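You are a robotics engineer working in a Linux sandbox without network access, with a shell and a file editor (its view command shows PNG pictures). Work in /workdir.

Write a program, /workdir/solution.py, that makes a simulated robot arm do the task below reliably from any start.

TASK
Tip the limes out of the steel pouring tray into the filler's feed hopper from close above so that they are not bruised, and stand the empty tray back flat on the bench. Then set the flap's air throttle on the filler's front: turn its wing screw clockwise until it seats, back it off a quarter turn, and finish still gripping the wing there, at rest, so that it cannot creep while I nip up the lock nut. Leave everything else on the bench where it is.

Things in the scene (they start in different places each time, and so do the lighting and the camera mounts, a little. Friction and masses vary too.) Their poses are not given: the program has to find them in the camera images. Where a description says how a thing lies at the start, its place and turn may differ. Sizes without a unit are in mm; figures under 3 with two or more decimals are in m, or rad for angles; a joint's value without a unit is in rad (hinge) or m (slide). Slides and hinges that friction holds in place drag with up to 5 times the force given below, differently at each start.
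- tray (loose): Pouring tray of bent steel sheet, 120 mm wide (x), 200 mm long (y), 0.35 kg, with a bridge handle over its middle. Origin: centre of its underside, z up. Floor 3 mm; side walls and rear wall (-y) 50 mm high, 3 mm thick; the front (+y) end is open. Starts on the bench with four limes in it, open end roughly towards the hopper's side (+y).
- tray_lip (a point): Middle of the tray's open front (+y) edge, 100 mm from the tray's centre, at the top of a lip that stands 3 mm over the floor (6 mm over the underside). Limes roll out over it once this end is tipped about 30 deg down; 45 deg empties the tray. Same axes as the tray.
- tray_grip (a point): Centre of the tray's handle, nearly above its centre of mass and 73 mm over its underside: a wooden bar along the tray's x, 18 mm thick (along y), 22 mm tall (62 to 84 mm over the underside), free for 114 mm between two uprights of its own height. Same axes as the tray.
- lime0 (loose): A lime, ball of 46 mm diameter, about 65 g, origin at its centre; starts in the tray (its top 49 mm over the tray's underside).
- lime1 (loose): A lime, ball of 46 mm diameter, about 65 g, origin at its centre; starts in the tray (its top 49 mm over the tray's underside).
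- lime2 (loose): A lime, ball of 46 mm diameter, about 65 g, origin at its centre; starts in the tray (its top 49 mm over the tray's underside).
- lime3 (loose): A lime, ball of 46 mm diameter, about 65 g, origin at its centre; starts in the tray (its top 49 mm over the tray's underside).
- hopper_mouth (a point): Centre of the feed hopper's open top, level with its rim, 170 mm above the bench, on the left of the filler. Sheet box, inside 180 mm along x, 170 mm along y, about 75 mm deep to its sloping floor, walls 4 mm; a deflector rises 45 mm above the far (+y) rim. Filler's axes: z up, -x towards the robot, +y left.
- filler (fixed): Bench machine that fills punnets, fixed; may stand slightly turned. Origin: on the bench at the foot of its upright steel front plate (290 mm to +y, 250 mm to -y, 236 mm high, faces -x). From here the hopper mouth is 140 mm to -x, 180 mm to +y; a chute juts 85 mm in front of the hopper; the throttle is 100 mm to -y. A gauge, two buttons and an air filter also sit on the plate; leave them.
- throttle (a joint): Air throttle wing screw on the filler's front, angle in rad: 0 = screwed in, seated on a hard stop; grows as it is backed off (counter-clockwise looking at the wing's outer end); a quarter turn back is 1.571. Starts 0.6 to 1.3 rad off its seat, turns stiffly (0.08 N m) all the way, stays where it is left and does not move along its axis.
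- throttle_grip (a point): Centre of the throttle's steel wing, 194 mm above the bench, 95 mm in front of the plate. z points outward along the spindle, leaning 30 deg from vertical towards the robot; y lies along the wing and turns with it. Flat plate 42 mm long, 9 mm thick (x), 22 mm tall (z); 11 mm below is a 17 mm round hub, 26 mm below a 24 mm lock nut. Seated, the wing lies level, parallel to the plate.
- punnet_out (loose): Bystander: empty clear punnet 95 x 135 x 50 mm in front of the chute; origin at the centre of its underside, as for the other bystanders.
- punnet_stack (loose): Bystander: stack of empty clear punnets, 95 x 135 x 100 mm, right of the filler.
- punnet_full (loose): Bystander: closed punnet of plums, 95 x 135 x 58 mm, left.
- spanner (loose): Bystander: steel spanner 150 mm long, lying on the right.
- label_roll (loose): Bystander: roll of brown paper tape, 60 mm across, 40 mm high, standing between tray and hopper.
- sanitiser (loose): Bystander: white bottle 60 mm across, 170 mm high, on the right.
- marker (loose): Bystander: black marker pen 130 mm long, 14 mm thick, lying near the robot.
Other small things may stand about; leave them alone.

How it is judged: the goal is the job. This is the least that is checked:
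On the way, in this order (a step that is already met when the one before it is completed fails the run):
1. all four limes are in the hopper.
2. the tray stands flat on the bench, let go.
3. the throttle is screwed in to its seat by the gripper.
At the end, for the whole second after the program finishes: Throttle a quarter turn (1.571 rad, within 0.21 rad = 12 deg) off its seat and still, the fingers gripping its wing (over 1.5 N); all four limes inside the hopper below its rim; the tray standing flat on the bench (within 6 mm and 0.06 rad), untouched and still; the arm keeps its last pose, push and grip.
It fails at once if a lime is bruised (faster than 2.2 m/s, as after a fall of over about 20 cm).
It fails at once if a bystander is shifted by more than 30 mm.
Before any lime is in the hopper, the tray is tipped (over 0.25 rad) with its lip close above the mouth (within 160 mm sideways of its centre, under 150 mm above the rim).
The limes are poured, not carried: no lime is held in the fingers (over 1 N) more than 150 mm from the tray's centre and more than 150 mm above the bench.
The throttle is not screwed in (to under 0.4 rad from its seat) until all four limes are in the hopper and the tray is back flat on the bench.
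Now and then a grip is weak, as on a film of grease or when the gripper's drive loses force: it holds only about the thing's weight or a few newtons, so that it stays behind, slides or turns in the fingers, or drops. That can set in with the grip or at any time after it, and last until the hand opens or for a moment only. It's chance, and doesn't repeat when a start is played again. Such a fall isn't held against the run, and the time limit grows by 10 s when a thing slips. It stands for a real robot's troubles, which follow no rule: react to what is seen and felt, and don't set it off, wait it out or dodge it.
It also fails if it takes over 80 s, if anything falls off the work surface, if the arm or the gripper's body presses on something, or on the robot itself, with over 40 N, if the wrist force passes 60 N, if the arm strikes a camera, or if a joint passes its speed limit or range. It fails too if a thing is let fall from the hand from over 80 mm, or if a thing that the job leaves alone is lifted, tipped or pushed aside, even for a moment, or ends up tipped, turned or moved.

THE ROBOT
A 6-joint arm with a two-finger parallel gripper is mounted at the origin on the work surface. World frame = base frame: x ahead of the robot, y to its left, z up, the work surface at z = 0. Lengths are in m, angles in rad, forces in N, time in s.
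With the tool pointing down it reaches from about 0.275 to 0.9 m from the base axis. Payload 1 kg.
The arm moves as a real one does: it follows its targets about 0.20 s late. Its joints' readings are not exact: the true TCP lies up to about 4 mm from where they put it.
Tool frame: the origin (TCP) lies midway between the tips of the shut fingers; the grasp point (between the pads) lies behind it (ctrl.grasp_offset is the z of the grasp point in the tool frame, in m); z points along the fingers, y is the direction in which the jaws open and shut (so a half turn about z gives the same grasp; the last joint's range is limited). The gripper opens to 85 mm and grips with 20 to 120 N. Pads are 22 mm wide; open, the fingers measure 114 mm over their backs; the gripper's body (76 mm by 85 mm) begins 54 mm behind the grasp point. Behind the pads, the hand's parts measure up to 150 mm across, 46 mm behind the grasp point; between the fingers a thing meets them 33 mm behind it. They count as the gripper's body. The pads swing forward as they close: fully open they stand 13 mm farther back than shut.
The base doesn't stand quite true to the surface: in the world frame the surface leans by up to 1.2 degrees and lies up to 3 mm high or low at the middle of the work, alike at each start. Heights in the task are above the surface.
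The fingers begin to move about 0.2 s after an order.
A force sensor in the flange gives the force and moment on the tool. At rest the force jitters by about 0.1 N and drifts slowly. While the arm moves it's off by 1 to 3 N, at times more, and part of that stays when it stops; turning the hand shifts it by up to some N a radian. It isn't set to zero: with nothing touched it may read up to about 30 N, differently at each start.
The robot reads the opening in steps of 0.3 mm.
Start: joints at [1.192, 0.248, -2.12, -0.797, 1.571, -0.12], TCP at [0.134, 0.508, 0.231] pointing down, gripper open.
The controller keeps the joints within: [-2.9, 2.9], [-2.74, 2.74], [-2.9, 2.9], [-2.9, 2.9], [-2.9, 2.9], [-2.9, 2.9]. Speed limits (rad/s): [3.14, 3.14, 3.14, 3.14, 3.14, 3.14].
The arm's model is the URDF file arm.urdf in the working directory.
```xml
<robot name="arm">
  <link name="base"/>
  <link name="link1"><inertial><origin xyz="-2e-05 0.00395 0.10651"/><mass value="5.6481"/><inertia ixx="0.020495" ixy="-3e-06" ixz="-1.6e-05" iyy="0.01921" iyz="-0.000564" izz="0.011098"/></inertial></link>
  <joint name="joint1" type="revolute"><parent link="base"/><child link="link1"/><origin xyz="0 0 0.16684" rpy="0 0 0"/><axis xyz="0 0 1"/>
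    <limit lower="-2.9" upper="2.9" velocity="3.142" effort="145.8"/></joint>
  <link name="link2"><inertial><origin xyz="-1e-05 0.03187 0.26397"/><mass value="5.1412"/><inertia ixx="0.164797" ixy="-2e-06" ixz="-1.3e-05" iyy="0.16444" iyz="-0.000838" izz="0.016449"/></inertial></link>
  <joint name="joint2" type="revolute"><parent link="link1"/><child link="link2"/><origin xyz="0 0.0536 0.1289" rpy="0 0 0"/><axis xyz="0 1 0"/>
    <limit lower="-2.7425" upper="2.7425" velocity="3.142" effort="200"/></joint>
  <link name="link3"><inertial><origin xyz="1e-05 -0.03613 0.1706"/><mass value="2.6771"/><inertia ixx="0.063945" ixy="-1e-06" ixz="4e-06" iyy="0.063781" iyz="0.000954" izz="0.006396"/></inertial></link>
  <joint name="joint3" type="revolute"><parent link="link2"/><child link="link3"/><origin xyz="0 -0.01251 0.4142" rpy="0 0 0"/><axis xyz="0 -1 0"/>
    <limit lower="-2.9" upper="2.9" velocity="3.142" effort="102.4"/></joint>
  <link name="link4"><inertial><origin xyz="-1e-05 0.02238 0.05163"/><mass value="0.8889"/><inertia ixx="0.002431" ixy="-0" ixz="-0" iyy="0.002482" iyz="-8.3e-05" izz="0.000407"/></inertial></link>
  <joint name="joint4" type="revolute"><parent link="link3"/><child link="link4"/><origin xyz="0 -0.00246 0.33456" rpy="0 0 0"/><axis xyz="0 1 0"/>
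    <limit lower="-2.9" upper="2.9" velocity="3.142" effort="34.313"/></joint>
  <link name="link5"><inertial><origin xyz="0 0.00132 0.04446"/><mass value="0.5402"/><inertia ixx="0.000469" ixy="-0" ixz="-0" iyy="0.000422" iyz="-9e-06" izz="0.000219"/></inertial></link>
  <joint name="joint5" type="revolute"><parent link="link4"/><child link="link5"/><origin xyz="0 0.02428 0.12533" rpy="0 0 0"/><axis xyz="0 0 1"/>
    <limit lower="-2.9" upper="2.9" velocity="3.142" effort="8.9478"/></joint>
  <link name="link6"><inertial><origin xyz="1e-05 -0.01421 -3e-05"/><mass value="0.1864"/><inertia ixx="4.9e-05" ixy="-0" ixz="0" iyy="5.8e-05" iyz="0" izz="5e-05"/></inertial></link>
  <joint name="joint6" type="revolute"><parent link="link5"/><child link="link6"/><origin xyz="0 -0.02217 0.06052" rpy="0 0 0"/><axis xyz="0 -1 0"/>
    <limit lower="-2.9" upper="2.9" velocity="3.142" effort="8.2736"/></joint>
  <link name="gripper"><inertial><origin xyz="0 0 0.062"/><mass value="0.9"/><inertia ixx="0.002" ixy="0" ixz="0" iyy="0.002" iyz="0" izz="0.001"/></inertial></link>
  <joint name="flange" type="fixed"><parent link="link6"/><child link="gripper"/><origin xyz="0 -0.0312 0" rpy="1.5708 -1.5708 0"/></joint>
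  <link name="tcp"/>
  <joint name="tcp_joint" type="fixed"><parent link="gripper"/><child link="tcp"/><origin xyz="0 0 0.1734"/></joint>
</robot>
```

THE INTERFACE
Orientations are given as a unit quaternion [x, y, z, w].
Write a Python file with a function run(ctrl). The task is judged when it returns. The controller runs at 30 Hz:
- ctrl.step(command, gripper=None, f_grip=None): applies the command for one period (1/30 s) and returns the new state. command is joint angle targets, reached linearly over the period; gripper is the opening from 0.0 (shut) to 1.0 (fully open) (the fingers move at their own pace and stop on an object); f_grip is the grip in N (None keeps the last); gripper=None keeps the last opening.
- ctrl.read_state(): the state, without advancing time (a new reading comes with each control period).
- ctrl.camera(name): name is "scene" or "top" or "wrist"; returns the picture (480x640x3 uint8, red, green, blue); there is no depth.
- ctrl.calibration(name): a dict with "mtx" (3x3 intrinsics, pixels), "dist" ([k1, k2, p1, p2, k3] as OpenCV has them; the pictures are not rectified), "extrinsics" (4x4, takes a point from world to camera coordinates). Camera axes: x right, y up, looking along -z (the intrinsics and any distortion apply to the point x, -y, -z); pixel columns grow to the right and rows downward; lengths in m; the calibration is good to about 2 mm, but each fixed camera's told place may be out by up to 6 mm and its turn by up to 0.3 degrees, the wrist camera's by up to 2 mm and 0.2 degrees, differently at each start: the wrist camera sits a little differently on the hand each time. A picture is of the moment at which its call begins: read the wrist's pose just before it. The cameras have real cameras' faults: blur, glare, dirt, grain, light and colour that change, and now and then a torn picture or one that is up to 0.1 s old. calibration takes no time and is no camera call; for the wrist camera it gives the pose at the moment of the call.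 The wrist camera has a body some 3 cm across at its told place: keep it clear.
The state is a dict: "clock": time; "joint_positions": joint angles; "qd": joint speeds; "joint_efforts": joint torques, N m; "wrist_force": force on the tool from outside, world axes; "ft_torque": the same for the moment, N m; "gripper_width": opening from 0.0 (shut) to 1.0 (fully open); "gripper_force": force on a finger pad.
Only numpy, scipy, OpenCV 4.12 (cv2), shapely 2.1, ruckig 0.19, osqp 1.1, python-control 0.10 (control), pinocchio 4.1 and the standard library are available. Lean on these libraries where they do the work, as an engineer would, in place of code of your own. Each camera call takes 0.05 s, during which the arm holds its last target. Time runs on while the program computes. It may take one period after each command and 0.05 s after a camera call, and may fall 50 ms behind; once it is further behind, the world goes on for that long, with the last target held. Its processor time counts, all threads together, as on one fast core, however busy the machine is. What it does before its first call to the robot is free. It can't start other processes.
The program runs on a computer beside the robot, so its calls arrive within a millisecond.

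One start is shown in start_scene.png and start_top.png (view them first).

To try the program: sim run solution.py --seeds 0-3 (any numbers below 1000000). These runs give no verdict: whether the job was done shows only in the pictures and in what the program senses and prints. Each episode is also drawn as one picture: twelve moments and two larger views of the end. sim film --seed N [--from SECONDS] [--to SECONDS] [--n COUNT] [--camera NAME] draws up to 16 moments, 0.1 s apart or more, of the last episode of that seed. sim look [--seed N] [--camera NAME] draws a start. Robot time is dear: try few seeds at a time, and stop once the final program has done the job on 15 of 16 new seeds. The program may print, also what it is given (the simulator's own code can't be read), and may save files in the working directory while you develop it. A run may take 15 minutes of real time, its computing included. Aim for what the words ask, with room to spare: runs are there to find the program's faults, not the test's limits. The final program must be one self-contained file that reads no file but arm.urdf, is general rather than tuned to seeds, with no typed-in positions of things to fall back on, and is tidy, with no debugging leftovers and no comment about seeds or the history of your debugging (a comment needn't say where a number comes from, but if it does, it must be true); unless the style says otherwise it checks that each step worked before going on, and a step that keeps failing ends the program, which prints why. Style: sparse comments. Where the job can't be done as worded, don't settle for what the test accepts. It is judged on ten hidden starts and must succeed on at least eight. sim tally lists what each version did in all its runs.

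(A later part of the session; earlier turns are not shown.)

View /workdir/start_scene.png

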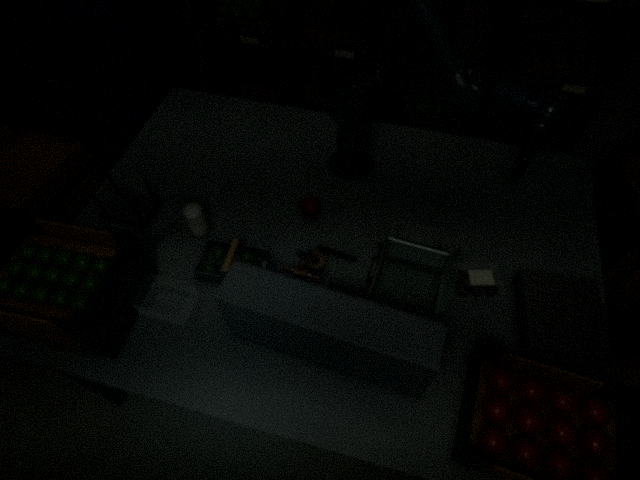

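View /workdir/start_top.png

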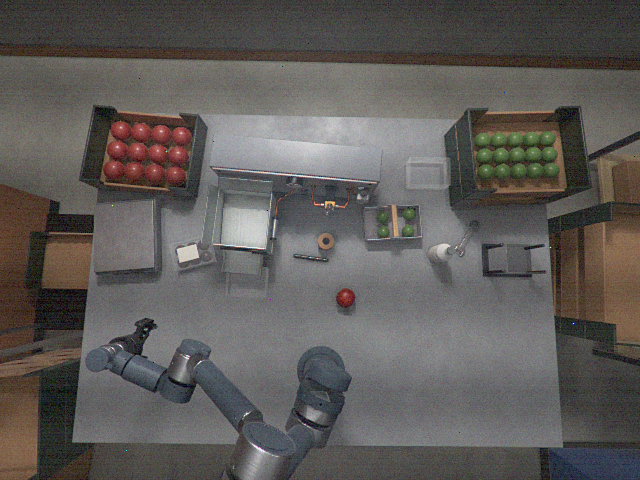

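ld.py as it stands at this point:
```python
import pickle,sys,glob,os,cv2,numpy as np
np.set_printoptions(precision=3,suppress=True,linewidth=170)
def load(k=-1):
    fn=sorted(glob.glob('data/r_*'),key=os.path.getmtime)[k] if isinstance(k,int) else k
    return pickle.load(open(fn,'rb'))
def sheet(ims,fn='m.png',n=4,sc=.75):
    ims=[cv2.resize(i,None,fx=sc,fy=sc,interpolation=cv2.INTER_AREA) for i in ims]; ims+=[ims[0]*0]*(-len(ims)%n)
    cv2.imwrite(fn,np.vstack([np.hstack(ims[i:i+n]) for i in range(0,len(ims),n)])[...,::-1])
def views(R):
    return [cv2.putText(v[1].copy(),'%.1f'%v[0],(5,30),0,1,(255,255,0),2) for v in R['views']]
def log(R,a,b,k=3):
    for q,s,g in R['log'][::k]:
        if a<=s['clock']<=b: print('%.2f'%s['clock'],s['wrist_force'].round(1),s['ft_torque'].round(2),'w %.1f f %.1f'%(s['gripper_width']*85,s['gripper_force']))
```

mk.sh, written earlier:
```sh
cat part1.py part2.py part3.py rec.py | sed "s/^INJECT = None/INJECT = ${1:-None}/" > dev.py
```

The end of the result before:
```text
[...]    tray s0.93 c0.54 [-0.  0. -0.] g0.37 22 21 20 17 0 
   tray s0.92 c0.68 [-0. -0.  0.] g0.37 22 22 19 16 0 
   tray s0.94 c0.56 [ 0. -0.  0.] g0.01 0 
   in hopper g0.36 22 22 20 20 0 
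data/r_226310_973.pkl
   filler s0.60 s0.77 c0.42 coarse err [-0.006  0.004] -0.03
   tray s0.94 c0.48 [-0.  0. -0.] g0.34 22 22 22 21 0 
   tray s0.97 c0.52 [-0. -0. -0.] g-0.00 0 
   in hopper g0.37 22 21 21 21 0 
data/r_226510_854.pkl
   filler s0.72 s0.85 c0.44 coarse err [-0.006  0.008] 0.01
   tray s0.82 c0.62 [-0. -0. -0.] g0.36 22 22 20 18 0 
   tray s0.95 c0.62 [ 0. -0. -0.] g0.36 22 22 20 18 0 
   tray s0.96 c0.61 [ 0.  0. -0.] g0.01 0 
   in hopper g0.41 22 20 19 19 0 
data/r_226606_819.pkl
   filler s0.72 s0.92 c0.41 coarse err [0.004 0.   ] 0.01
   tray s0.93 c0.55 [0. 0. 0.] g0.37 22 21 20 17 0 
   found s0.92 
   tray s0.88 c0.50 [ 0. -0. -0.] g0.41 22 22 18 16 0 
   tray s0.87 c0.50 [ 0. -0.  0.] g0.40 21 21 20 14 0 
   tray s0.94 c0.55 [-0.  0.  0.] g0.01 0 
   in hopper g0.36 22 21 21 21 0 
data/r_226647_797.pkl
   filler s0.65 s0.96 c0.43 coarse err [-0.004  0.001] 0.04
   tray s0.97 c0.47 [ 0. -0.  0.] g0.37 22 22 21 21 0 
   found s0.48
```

```bash
cd /workdir; sh mk.sh "('over',1.2,.26)"; sim run dev.py --seeds 5; sh mk.sh; sim run dev.py --seeds 100-105; cat > ends.py <<'E'
from ld import *
rows=[]
for k in range(-int(sys.argv[1]),0):
    R=load(k); a=R['views'][0][1]; b=R['end']
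    cr=lambda i:cv2.resize(i[90:345,160:500],(640,480),interpolation=cv2.INTER_CUBIC)
    g=lambda i:(lambda x:np.clip(128+60*(x-cv2.GaussianBlur(x,(0,0),8))/20,0,255).astype(np.uint8))(cv2.cvtColor(i,cv2.COLOR_RGB2GRAY).astype(np.float32))
    th=[t for t,n in R['notes'] if n[0]=='in hopper'] or [1e9]
    rows+=[cr(a),cr(np.dstack([g(a),g(b),g(b)])),[v for v in R['views'] if v[0]<=th[-1]][-1][1],R['views'][-1][1]]
sheet(rows,sc=.7)
E
python3 ends.py 7
```

View /workdir/m.png

```text
seed 5: ran (50.62 s, 0.12 s of it while the program computed)
  peaks (forces smoothed over 0.04 s; joint_speed as a share of its limit): {'wrist_N': 8.49, 'joint_speed': 0.5}
  printed:
    3.1 filler [0.6253 0.0356 0.0008 0.0032]
    4.8 tray [ 0.4178 -0.2964 -0.0028 -0.3975] 4
    4.8 lean 0.1197
    8.3 lift 0.008 0.002 0.0163 78.3035 7.0677
    10.9 over
    inject
    12.8 s: the tray has left the fingers
    16.5 found [0.4513 0.2056 0.135  0.07  ] 2
    16.5 lean 0.1197
    20.1 s: the tray has left the fingers
    21.4 lean 0.1197
    26.4 lift -0.0181 0.0003 0.0225 78.4028 5.2407
    28.2 over
    31.0 poured
    34.4 s: the hand met something
    35.8 lean 0.1197
    41.2 s: the tray has left the fingers
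    42.6 lean 0.1197
    44.5 s: the tray has left the fingers
    45.9 lean 0.1197
    47.8 s: the tray has left the fingers
    Stopped: the tray could not be emptied and put back
    data/r_226871_797.pkl q3 -2.457572894011581
seed 5 drawn, picture: /workdir/pics/film_14_5.png
1 run
seed 100: ran (45.22 s, 0.05 s of it while the program computed)
  peaks (forces smoothed over 0.04 s; joint_speed as a share of its limit): {'wrist_N': 13.26, 'joint_speed': 0.54}
  printed:
    3.1 filler [ 0.6515  0.0423 -0.0009  0.0536]
    4.7 tray [ 0.5187 -0.1733 -0.0035  0.4248] 4
    4.7 lean 0.1197
    7.1 s: the grip on the tray has gone weak
    9.6 tray [ 0.5186 -0.1728 -0.0029  0.424 ] 4
    9.6 lean 0.1197
    13.1 lift 0.0051 0.003 0.0163 78.256 5.1644
    15.9 over
    18.7 poured
    24.4 down 0.0076 0.0022 5.5732
    26.6 tray [ 0.5198 -0.1737 -0.0038  0.4218] 0
    28.6 in hopper 4
    30.5 spindle [ 0.5623 -0.062   0.1885  0.0475] 1.27
    31.7 spindle [ 0.5623 -0.0621  0.1886  0.0496] 1.25
    38.3 seat -0.016 0.5151 0.2518
    42.5 end 1.5522 0.0076 [0.0007 0.0019 0.0031]
    Done: limes poured, tray back, throttle held a quarter turn off its seat.
    data/r_226936_908.pkl q3 -2.4475277127437347
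seed 101: ran (38.72 s)
  peaks (forces smoothed over 0.04 s; joint_speed as a share of its limit): {'wrist_N': 17.03, 'joint_speed': 0.53}
  printed:
    3.1 filler [ 0.6695  0.0217 -0.0014  0.0155]
    4.6 tray [ 0.4586 -0.2088 -0.0036 -0.0142] 4
    4.6 lean 0.1197
    8.2 lift 0.0057 0.0016 0.0166 78.2876 6.8063
    10.5 over
    13.3 poured
    18.6 down 0.0062 0.0012 5.4892
    20.9 tray [ 0.4593 -0.2096 -0.0037 -0.0125] 0
    22.9 in hopper 4
    24.8 spindle [ 0.5762 -0.0792  0.1887  0.0125] 0.75
    26.2 spindle [ 0.5762 -0.0791  0.1893  0.0101] 0.75
    31.8 seat -0.0004 1.3256 1.0283
    36.0 end 1.5722 0.0076 [0.0011 0.0023 0.0016]
    Done: limes poured, tray back, throttle held a quarter turn off its seat.
    data/r_226932_694.pkl q3 -2.4921540833266396
seed 102: ran (40.22 s, 0.07 s of it while the program computed)
  peaks (forces smoothed over 0.04 s; joint_speed as a share of its limit): {'wrist_N': 10.5, 'joint_speed': 0.55}
  printed:
    3.2 filler [ 0.6656 -0.0059 -0.0016 -0.0527]
    4.9 tray [ 0.4959 -0.1908 -0.0052  0.3565] 3
    4.9 lean 0.1197
    8.3 lift 0.0061 0.0013 0.0166 78.2862 7.3181
    11.1 over
    13.9 poured
    19.7 down 0.0076 0.0015 6.3003
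    21.9 tray [ 0.4971 -0.1917 -0.0055  0.3573] 0
    24.0 in hopper 4
    25.9 spindle [ 0.5659 -0.1009  0.1896 -0.0493] 0.99
    27.2 spindle [ 0.5658 -0.1012  0.1887 -0.0508] 0.99
    33.3 seat -0.0091 0.5839 0.3381
    37.5 end 1.5643 0.0076 [0.0019 0.002  0.0017]
    Done: limes poured, tray back, throttle held a quarter turn off its seat.
    data/r_226932_988.pkl q3 -2.41412817143803
seed 103: ran (39.11 s, 0.06 s of it while the program computed)
  peaks (forces smoothed over 0.04 s; joint_speed as a share of its limit): {'wrist_N': 9.14, 'joint_speed': 0.53}
  printed:
    3.2 filler [ 0.6422 -0.0241 -0.0022 -0.0155]
    4.7 tray [ 0.4465 -0.2099 -0.0017 -0.1405] 4
    4.7 lean 0.1197
    8.1 lift 0.0049 0.0031 0.0163 82.2686 6.6073
    10.7 over
    13.5 poured
    18.7 down 0.0072 0.0033 6.2423
    21.0 tray [ 0.4472 -0.2113 -0.0024 -0.1426] 0
    22.9 in hopper 5
    24.8 spindle [ 0.5461 -0.1227  0.1889 -0.0176] 0.89
    26.2 spindle [ 0.546  -0.1224  0.1888 -0.0215] 0.87
    32.2 seat -0.0203 0.5169 0.2817
    36.4 end 1.5466 0.0076 [0.0012 0.0028 0.003 ]
    Done: limes poured, tray back, throttle held a quarter turn off its seat.
    data/r_226935_832.pkl q3 -2.526208902247576
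seed 104: ran (39.54 s, 0.06 s of it while the program computed)
  peaks (forces smoothed over 0.04 s; joint_speed as a share of its limit): {'wrist_N': 10.94, 'joint_speed': 0.63}
  printed:
    3.1 filler [ 0.6402  0.039   0.0008 -0.1013]
    4.5 tray [ 0.4897 -0.0929 -0.0021  0.0202] 4
    4.5 lean 0.4969
    7.9 lift 0.0042 0.0012 0.0163 78.4234 7.1222
    10.6 over
    13.4 poured
    19.0 down 0.0053 0.0008 5.921
    21.5 tray [ 0.4903 -0.0928 -0.0025  0.0187] 0
    23.4 in hopper 4
    25.3 spindle [ 0.5361 -0.0512  0.1903 -0.0953] 0.87
    26.7 spindle [ 0.5362 -0.0512  0.1904 -0.0972] 0.87
    32.6 seat -0.0144 0.6741 0.4134
    36.8 end 1.5552 0.0076 [0.0005 0.0022 0.0031]
    Done: limes poured, tray back, throttle held a quarter turn off its seat.
    data/r_226983_788.pkl q3 -2.5778824212796843
seed 105: ran (39.38 s)
  peaks (forces smoothed over 0.04 s; joint_speed as a share of its limit): {'wrist_N': 9.23, 'joint_speed': 0.56}
  printed:
    3.0 filler [ 0.6276  0.042  -0.0001  0.0431]
    4.7 tray [ 0.491  -0.2226 -0.0016  0.2925] 4
    4.7 lean 0.1197
    8.6 lift 0.0008 0.0006 0.0163 78.3255 7.8104
    11.0 over
    13.8 poured
    19.1 down 0.0048 0.0014 6.2134
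    21.3 tray [ 0.4925 -0.2248 -0.0021  0.2976] 0
    23.4 in hopper 4
    25.2 spindle [ 0.5365 -0.0628  0.192   0.053 ] 0.79
    26.7 spindle [ 0.5358 -0.0628  0.1911  0.0496] 0.79
    32.5 seat -0.0105 0.6941 0.442
    36.7 end 1.561 0.0076 [0.0008 0.0024 0.0013]
    Done: limes poured, tray back, throttle held a quarter turn off its seat.
    data/r_226977_617.pkl q3 -2.517502729497581
seed 100 drawn, picture: /workdir/pics/film_20_100.png
seed 101 drawn, picture: /workdir/pics/film_20_101.png
seed 102 drawn, picture: /workdir/pics/film_20_102.png
seed 103 drawn, picture: /workdir/pics/film_20_103.png
seed 104 drawn, picture: /workdir/pics/film_20_104.png
seed 105 drawn, picture: /workdir/pics/film_20_105.png
6 run
```

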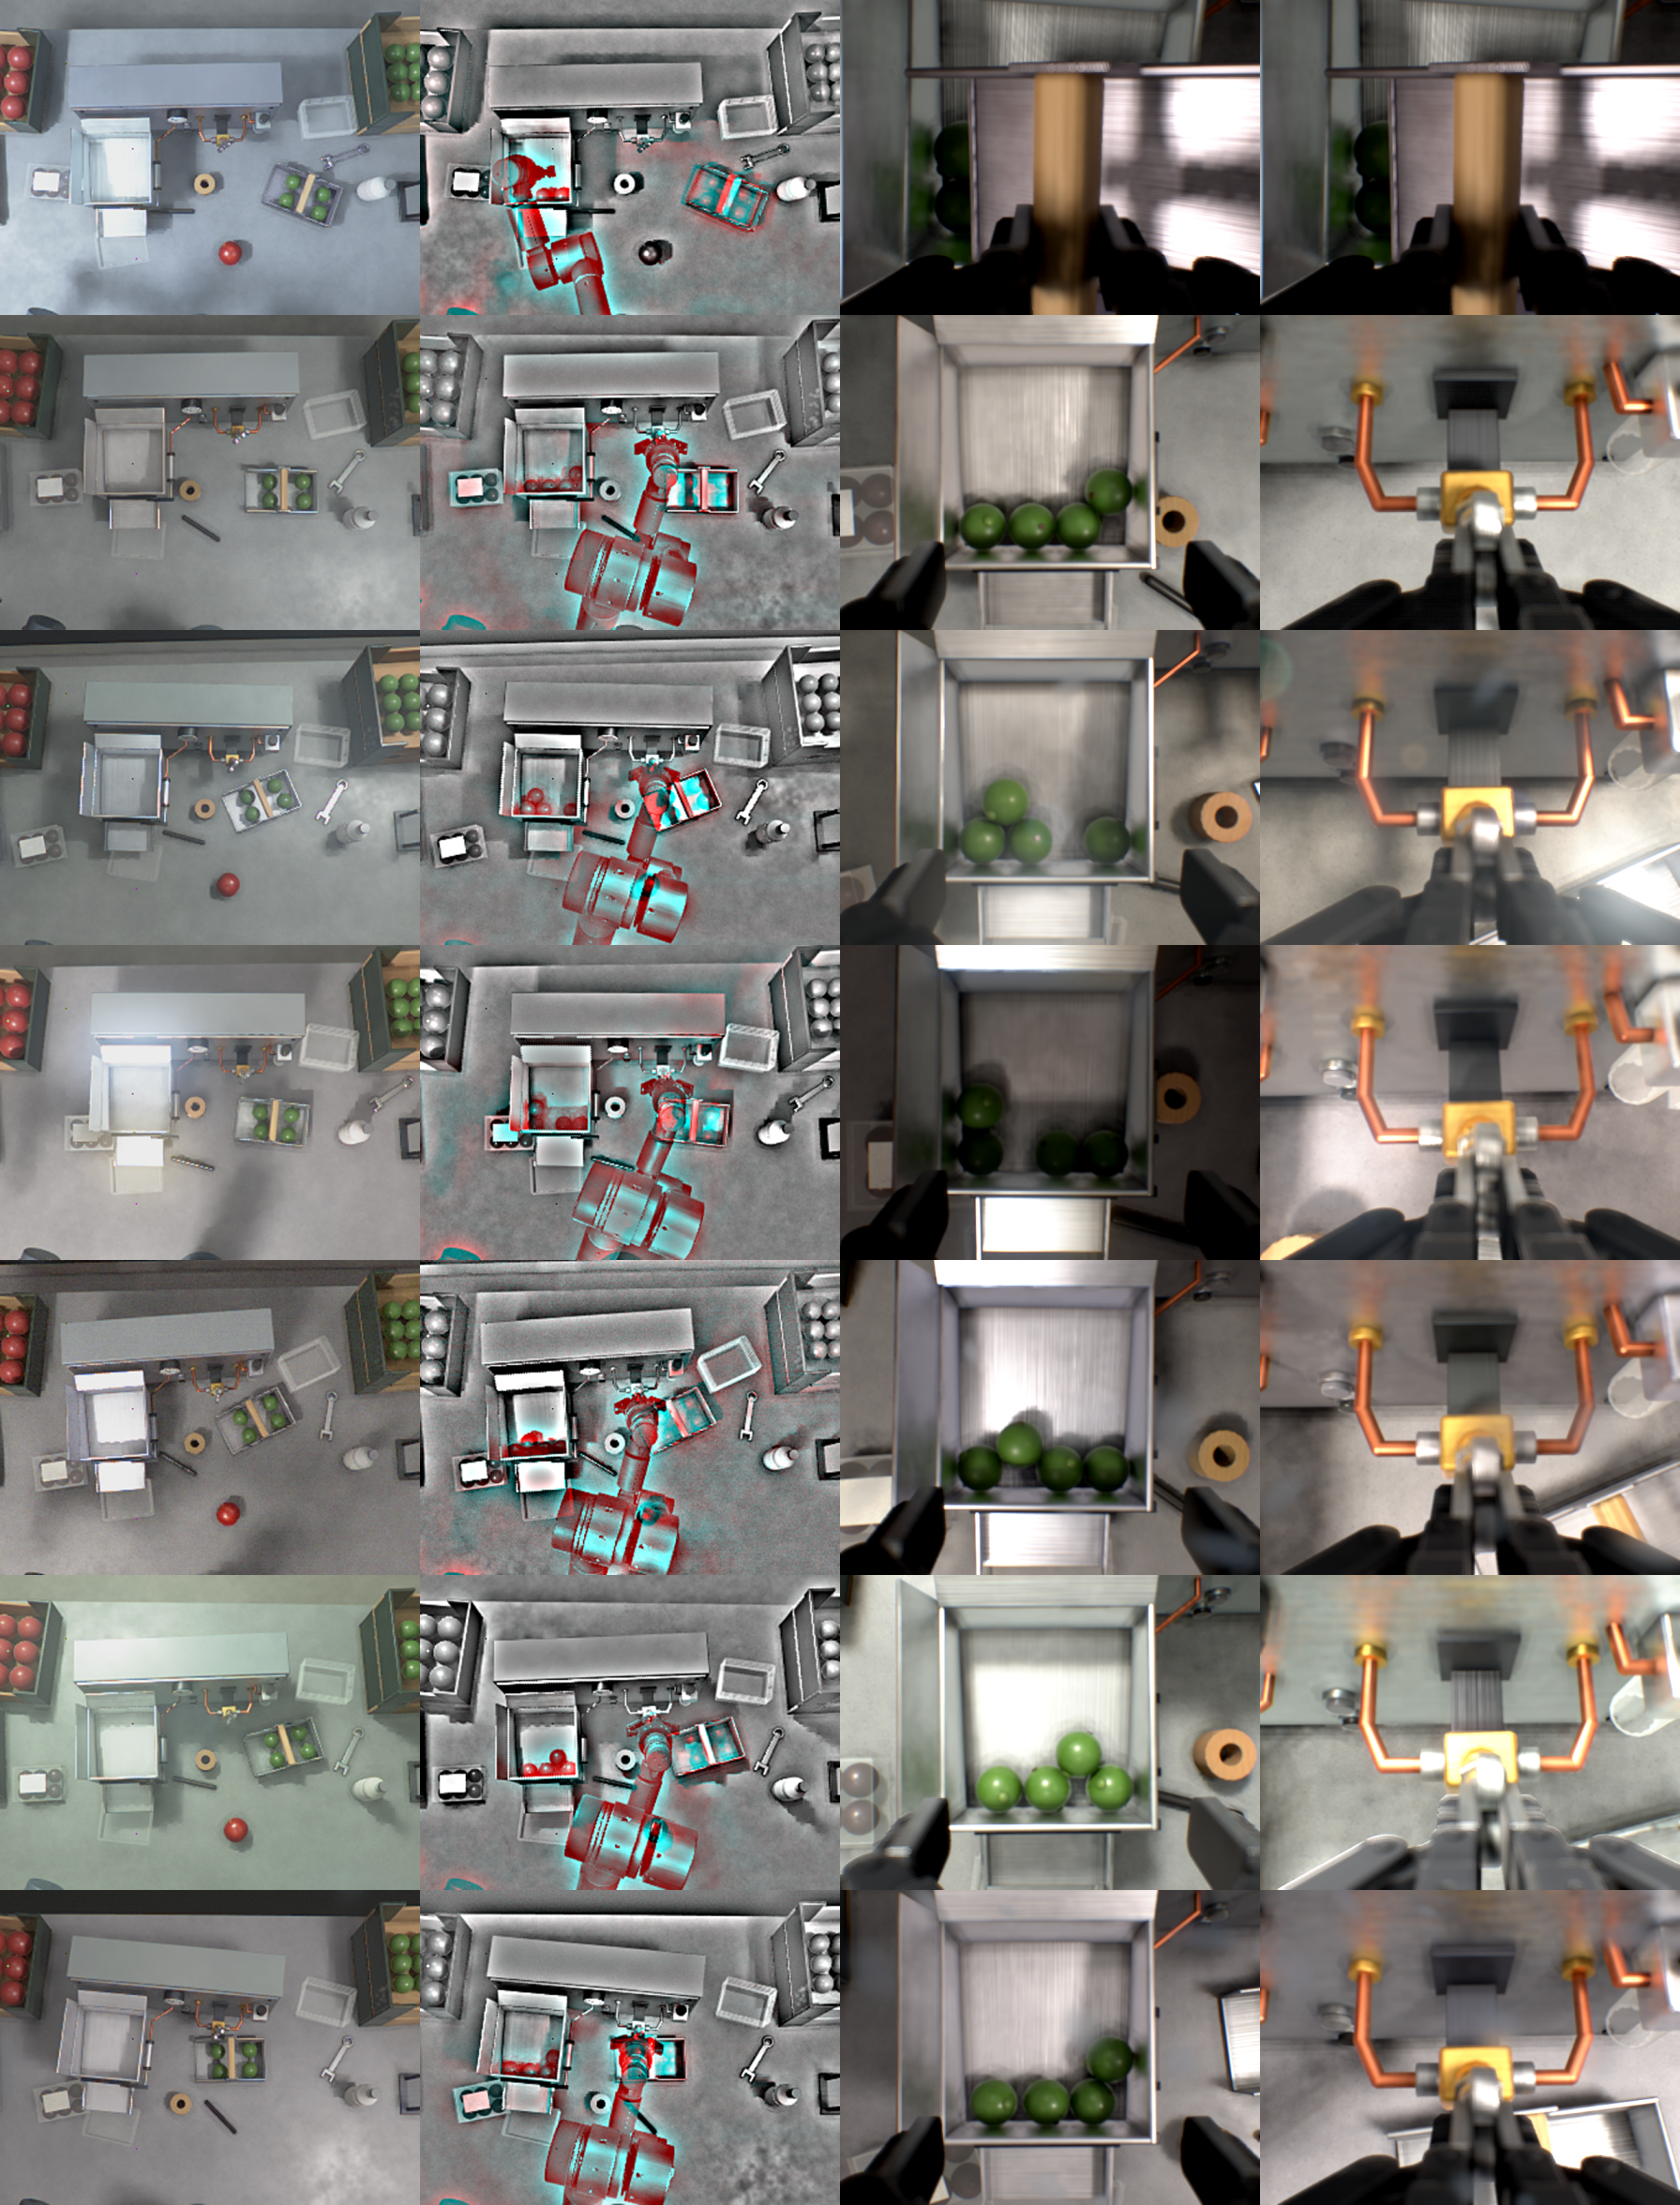

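```bash
cd /workdir; python3 -c "
from ld import *
R=load('data/r_226932_694.pkl'); print(np.array(R['trace'])[::7])
R=load('data/r_226871_797.pkl'); log(R,18.5,20.3,3); log(R,22.5,26.5,4); log(R,33.8,34.6,3); sheet(views(R)[5:])"; sim film --seed 5 --from 16 --to 36 --n 16 --camera scene
```

View /workdir/m.png

```text
[[ 27.317   0.75    0.75    0.015   0.257  -0.097   0.668   0.      0.      0.     34.983   0.   ]
 [ 27.55    0.75    0.75   -0.006   0.22   -0.337   0.02    0.      0.      0.     21.821   0.   ]
 [ 27.783   0.75    0.751  -0.099   5.69    1.683  -0.743   0.037   0.014  -0.005   8.313  25.002]
 [ 28.017   0.75    0.751  -0.089   4.319   1.731  -0.044   0.09    0.038  -0.002   8.313  25.103]
 [ 28.283   0.75    0.751  -0.104   4.026   2.448   1.403   0.133   0.058   0.004   7.62   65.763]
 [ 28.517   0.75    0.751  -0.132   2.105   3.929   2.53    0.161   0.097   0.033   7.62   66.039]
 [ 28.75    0.75    0.751  -0.133   2.341   3.749   2.586   0.199   0.167   0.082   7.62   66.049]
 [ 28.983   0.658   0.741   0.175   2.21    3.799   2.299   0.236   0.23    0.127   7.62   66.029]
 [ 29.217   0.53    0.638   0.388   3.527   3.903   2.949   0.29    0.32    0.186   7.62   65.808]
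 [ 29.45    0.402   0.512   0.514   5.71    4.065   0.988   0.424   0.445   0.236   7.62   65.549]
 [ 29.683   0.288   0.385   0.722   8.777   4.883   1.043   0.721   0.605   0.269   7.62   65.486]
 [ 29.917   0.216   0.282   0.875   8.306   3.781   1.303   1.066   0.772   0.303   7.62   65.604]
 [ 30.15    0.171   0.216   0.933   7.041   2.859   0.566   1.35    0.903   0.328   7.62   65.765]
 [ 30.383   0.141   0.174   0.948   5.164   4.088   1.212   1.539   1.012   0.358   7.62   65.954]
 [ 30.617   0.11    0.142   1.004   5.275   3.504   1.833   1.67    1.109   0.395   7.62   66.124]
 [ 30.85    0.08    0.111   1.043   4.532   2.822   2.913   1.778   1.184   0.453   7.62   66.24 ]
 [ 31.083   0.05    0.081   1.062   3.697   2.357   1.888   1.848   1.229   0.49    7.62   66.331]
 [ 31.317   0.019   0.05    1.09    4.017   3.154   2.274   1.923   1.279   0.53    7.62   66.391]
 [ 31.55   -0.011   0.02    1.12    3.783   2.709   3.224   1.999   1.337   0.579   7.62   66.454]
 [ 31.783  -0.041  -0.009   1.213   3.285   1.612   3.003   2.064   1.376   0.635   7.62   66.667]
 [ 32.017   0.002  -0.014   1.364   3.045   1.694   2.774   2.091   1.389   0.661   7.62   67.018]
 [ 32.25    0.065   0.015   0.709   2.474   2.273   3.287   2.135   1.428   0.721   7.62   66.688]
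 [ 32.483   0.171   0.087   0.653   0.867   3.132   5.199   2.162   1.481   0.807   7.62   67.019]
 [ 32.717   0.31    0.199   0.511  -2.28    3.41    5.669   2.136   1.566   0.94    7.62   67.354]
 [ 32.95    0.474   0.342   0.331  -6.815   3.951   7.461   1.944   1.734   1.211   7.62   67.72 ]
 [ 33.183   0.653   0.508   0.133  -9.735   4.795   9.028   1.547   1.953   1.615   7.62   68.02 ]
 [ 33.417   0.838   0.687  -0.121 -10.739   4.153   8.588   0.929   2.228   2.13    7.62   67.643]
 [ 33.65    1.021   0.871  -0.379  -6.166   4.876   4.859   0.599   2.414   2.422   7.62   66.814]
 [ 33.883   1.192   1.051  -0.586  -3.976   2.829   3.725   0.447   2.53    2.552   7.62   66.407]
 [ 34.117   1.343   1.218  -0.833  -3.471   1.471   2.435   0.403   2.567   2.589   7.62   66.324]
 [ 34.35    1.464   1.362  -0.979  -4.177   2.284   1.062   0.36    2.59    2.609   7.62   66.345]
 [ 34.583   1.547   1.475  -1.109  -3.406   1.039   1.404   0.328   2.605   2.62    7.62   66.462]
 [ 34.817   1.582   1.549  -1.184  -2.701   1.122   0.416   0.318   2.609   2.623   7.62   66.076]
 [ 35.05    1.582   1.575  -1.211   4.593  -1.672  -5.707   0.378   2.588   2.534   7.62   65.003]
 [ 35.283   1.57    1.578  -1.211   4.798  -1.419  -5.79    0.541   2.531   2.327   7.62   64.949]
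 [ 35.517   1.57    1.573  -0.924   4.904  -2.022  -6.058   0.709   2.471   2.114   7.62   64.917]
 [ 35.75    1.57    1.572  -0.87    4.872  -1.704  -6.195   0.878   2.407   1.894   7.62   64.921]
 [ 35.983   1.57    1.572  -0.867   4.744  -1.853  -6.381   1.042   2.344   1.67    7.62   64.922]]
18.50 [  6.3 -15.5  -1.9] [-1.06 -0.34  0.09] w 45.0 f 0.0
18.60 [  6.6 -15.2  -1.7] [-1.04 -0.33  0.08] w 45.0 f 0.0
18.70 [  6.1 -15.   -1.7] [-1.05 -0.31  0.08] w 45.0 f 0.0
18.80 [  5.9 -15.6  -1.9] [-1.07 -0.34  0.08] w 41.6 f 0.0
18.90 [  7.  -11.6  -0.7] [-0.41 -0.52  0.12] w 26.7 f 1.5
19.00 [  6.3 -13.9   0.5] [-0.82 -0.39  0.02] w 25.3 f 19.6
19.10 [  6.2 -13.7   0.4] [-0.75 -0.36  0.03] w 25.3 f 19.6
19.20 [  6.3 -13.4   0.6] [-0.85 -0.49  0.05] w 25.3 f 19.5
19.30 [  6.8 -13.1   0.7] [-0.82 -0.56  0.05] w 25.3 f 19.6
19.40 [  6.9 -13.    0.8] [-0.79 -0.58  0.04] w 25.3 f 19.6
19.50 [  7.2 -13.2   0.5] [-0.78 -0.61  0.04] w 25.3 f 19.6
19.60 [  7.9 -12.6   0.6] [-0.74 -0.66  0.04] w 25.3 f 19.6
19.70 [  9.5 -13.2  -3.1] [-0.89 -0.84 -0.05] w 25.3 f 19.7
19.80 [  7.5 -15.3  -5.2] [-1.3  -0.41 -0.08] w 24.9 f 19.8
19.90 [  6.7 -17.3  -5.3] [-1.64 -0.33 -0.03] w 24.9 f 19.8
20.00 [  6.5 -13.6   7.4] [-1.01 -0.45  0.04] w 17.3 f 13.4
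20.10 [  6.1 -15.8  -2.2] [-1.14 -0.38  0.06] w 1.4 f 0.3
20.20 [  6.6 -14.9   0.3] [-1.03 -0.4   0.09] w 0.0 f 0.0
20.30 [  5.8 -15.1  -2.3] [-1.05 -0.32  0.09] w 0.0 f 0.0
22.53 [  5.5 -15.5  -2.8] [-1.06 -0.29  0.1 ] w 45.0 f 0.0
22.67 [  6.1 -14.8  -2. ] [-1.05 -0.33  0.07] w 45.0 f 0.0
22.80 [  6.1 -15.1  -1.8] [-1.04 -0.32  0.08] w 45.0 f 0.0
22.93 [  6.1 -15.4  -1.9] [-1.07 -0.33  0.07] w 45.0 f 0.0
23.07 [  6.3 -15.6  -2.5] [-1.07 -0.34  0.08] w 31.9 f 0.0
23.20 [  6.5 -14.9  -1.5] [-1.02 -0.41  0.02] w 25.3 f 19.6
23.33 [  6.6 -14.4  -1.1] [-0.97 -0.42  0.03] w 25.3 f 19.7
23.47 [  6.9 -14.6  -0.2] [-0.96 -0.43  0.03] w 25.3 f 19.7
23.60 [  6.6 -14.4   0.1] [-0.93 -0.44  0.04] w 25.3 f 19.8
23.73 [  6.3 -14.1  -0.1] [-0.86 -0.43  0.05] w 25.3 f 19.7
23.87 [  9.  -13.   -1.8] [-0.65 -0.88  0.01] w 25.3 f 19.9
24.00 [  9.3 -15.6  -7.8] [-1.11 -0.91 -0.04] w 24.9 f 19.9
24.13 [  7.5 -17.6  -7.9] [-1.41 -0.64 -0.01] w 24.9 f 21.3
24.27 [  7.7 -17.9  -7.5] [-1.49 -0.58 -0.05] w 24.9 f 21.3
24.40 [  6.9 -15.4  -6.9] [-1.05 -0.43  0.02] w 24.9 f 20.7
24.53 [  6.7 -16.2  -7.6] [-1.06 -0.37  0.05] w 24.9 f 20.6
24.67 [  6.6 -16.2  -6.3] [-1.03 -0.26  0.09] w 24.9 f 20.6
24.80 [  6.6 -15.3  -7.2] [-0.96 -0.23  0.06] w 22.5 f 78.3
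24.93 [  6.  -15.5  -7.6] [-0.99 -0.23  0.07] w 22.5 f 78.3
25.07 [  6.7 -15.8  -7. ] [-0.99 -0.25  0.07] w 22.5 f 78.4
25.20 [  6.8 -16.   -7.1] [-1.01 -0.25  0.07] w 22.5 f 78.4
25.33 [  6.7 -15.8  -7. ] [-1.01 -0.22  0.08] w 22.5 f 78.4
25.47 [  6.4 -15.7  -7.2] [-1.   -0.22  0.08] w 22.5 f 78.4
25.70 [  6.  -15.7  -6.9] [-0.99 -0.21  0.09] w 22.5 f 78.4
25.83 [  5.7 -15.7  -7. ] [-0.96 -0.16  0.08] w 22.5 f 78.4
25.97 [  6.7 -15.7  -7.9] [-0.98 -0.22  0.06] w 22.5 f 78.3
26.10 [  6.6 -15.7  -5.5] [-0.99 -0.29  0.07] w 22.5 f 78.4
26.23 [  6.6 -15.3  -7.2] [-0.97 -0.21  0.06] w 22.5 f 78.4
26.37 [  6.9 -14.8  -6.9] [-0.95 -0.25  0.05] w 22.5 f 78.4
33.80 [  6.2 -18.8  -7. ] [-0.96 -0.26 -0.24] w 22.5 f 78.7
33.90 [  7.6 -17.   -8.1] [-0.92 -0.31 -0.25] w 22.5 f 78.7
34.00 [  6.7 -16.6  -6.8] [-0.89 -0.27 -0.23] w 22.5 f 78.6
34.10 [  7.9 -15.7   1.5] [-0.55 -0.43 -0.25] w 22.5 f 77.8
34.20 [  8.4 -17.7   5.9] [-0.72 -0.54 -0.29] w 22.2 f 77.5
34.30 [  8.1 -17.9   6. ] [-0.69 -0.53 -0.29] w 22.2 f 77.5
34.40 [  8.  -17.6   6.2] [-0.68 -0.51 -0.29] w 22.2 f 77.5
34.50 [  8.  -17.2   5.8] [-0.58 -0.53 -0.29] w 22.2 f 77.5
34.60 [  7.7 -16.2   4.4] [-0.35 -0.41 -0.27] w 22.2 f 77.5
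picture: /workdir/pics/part_2_5.png
```

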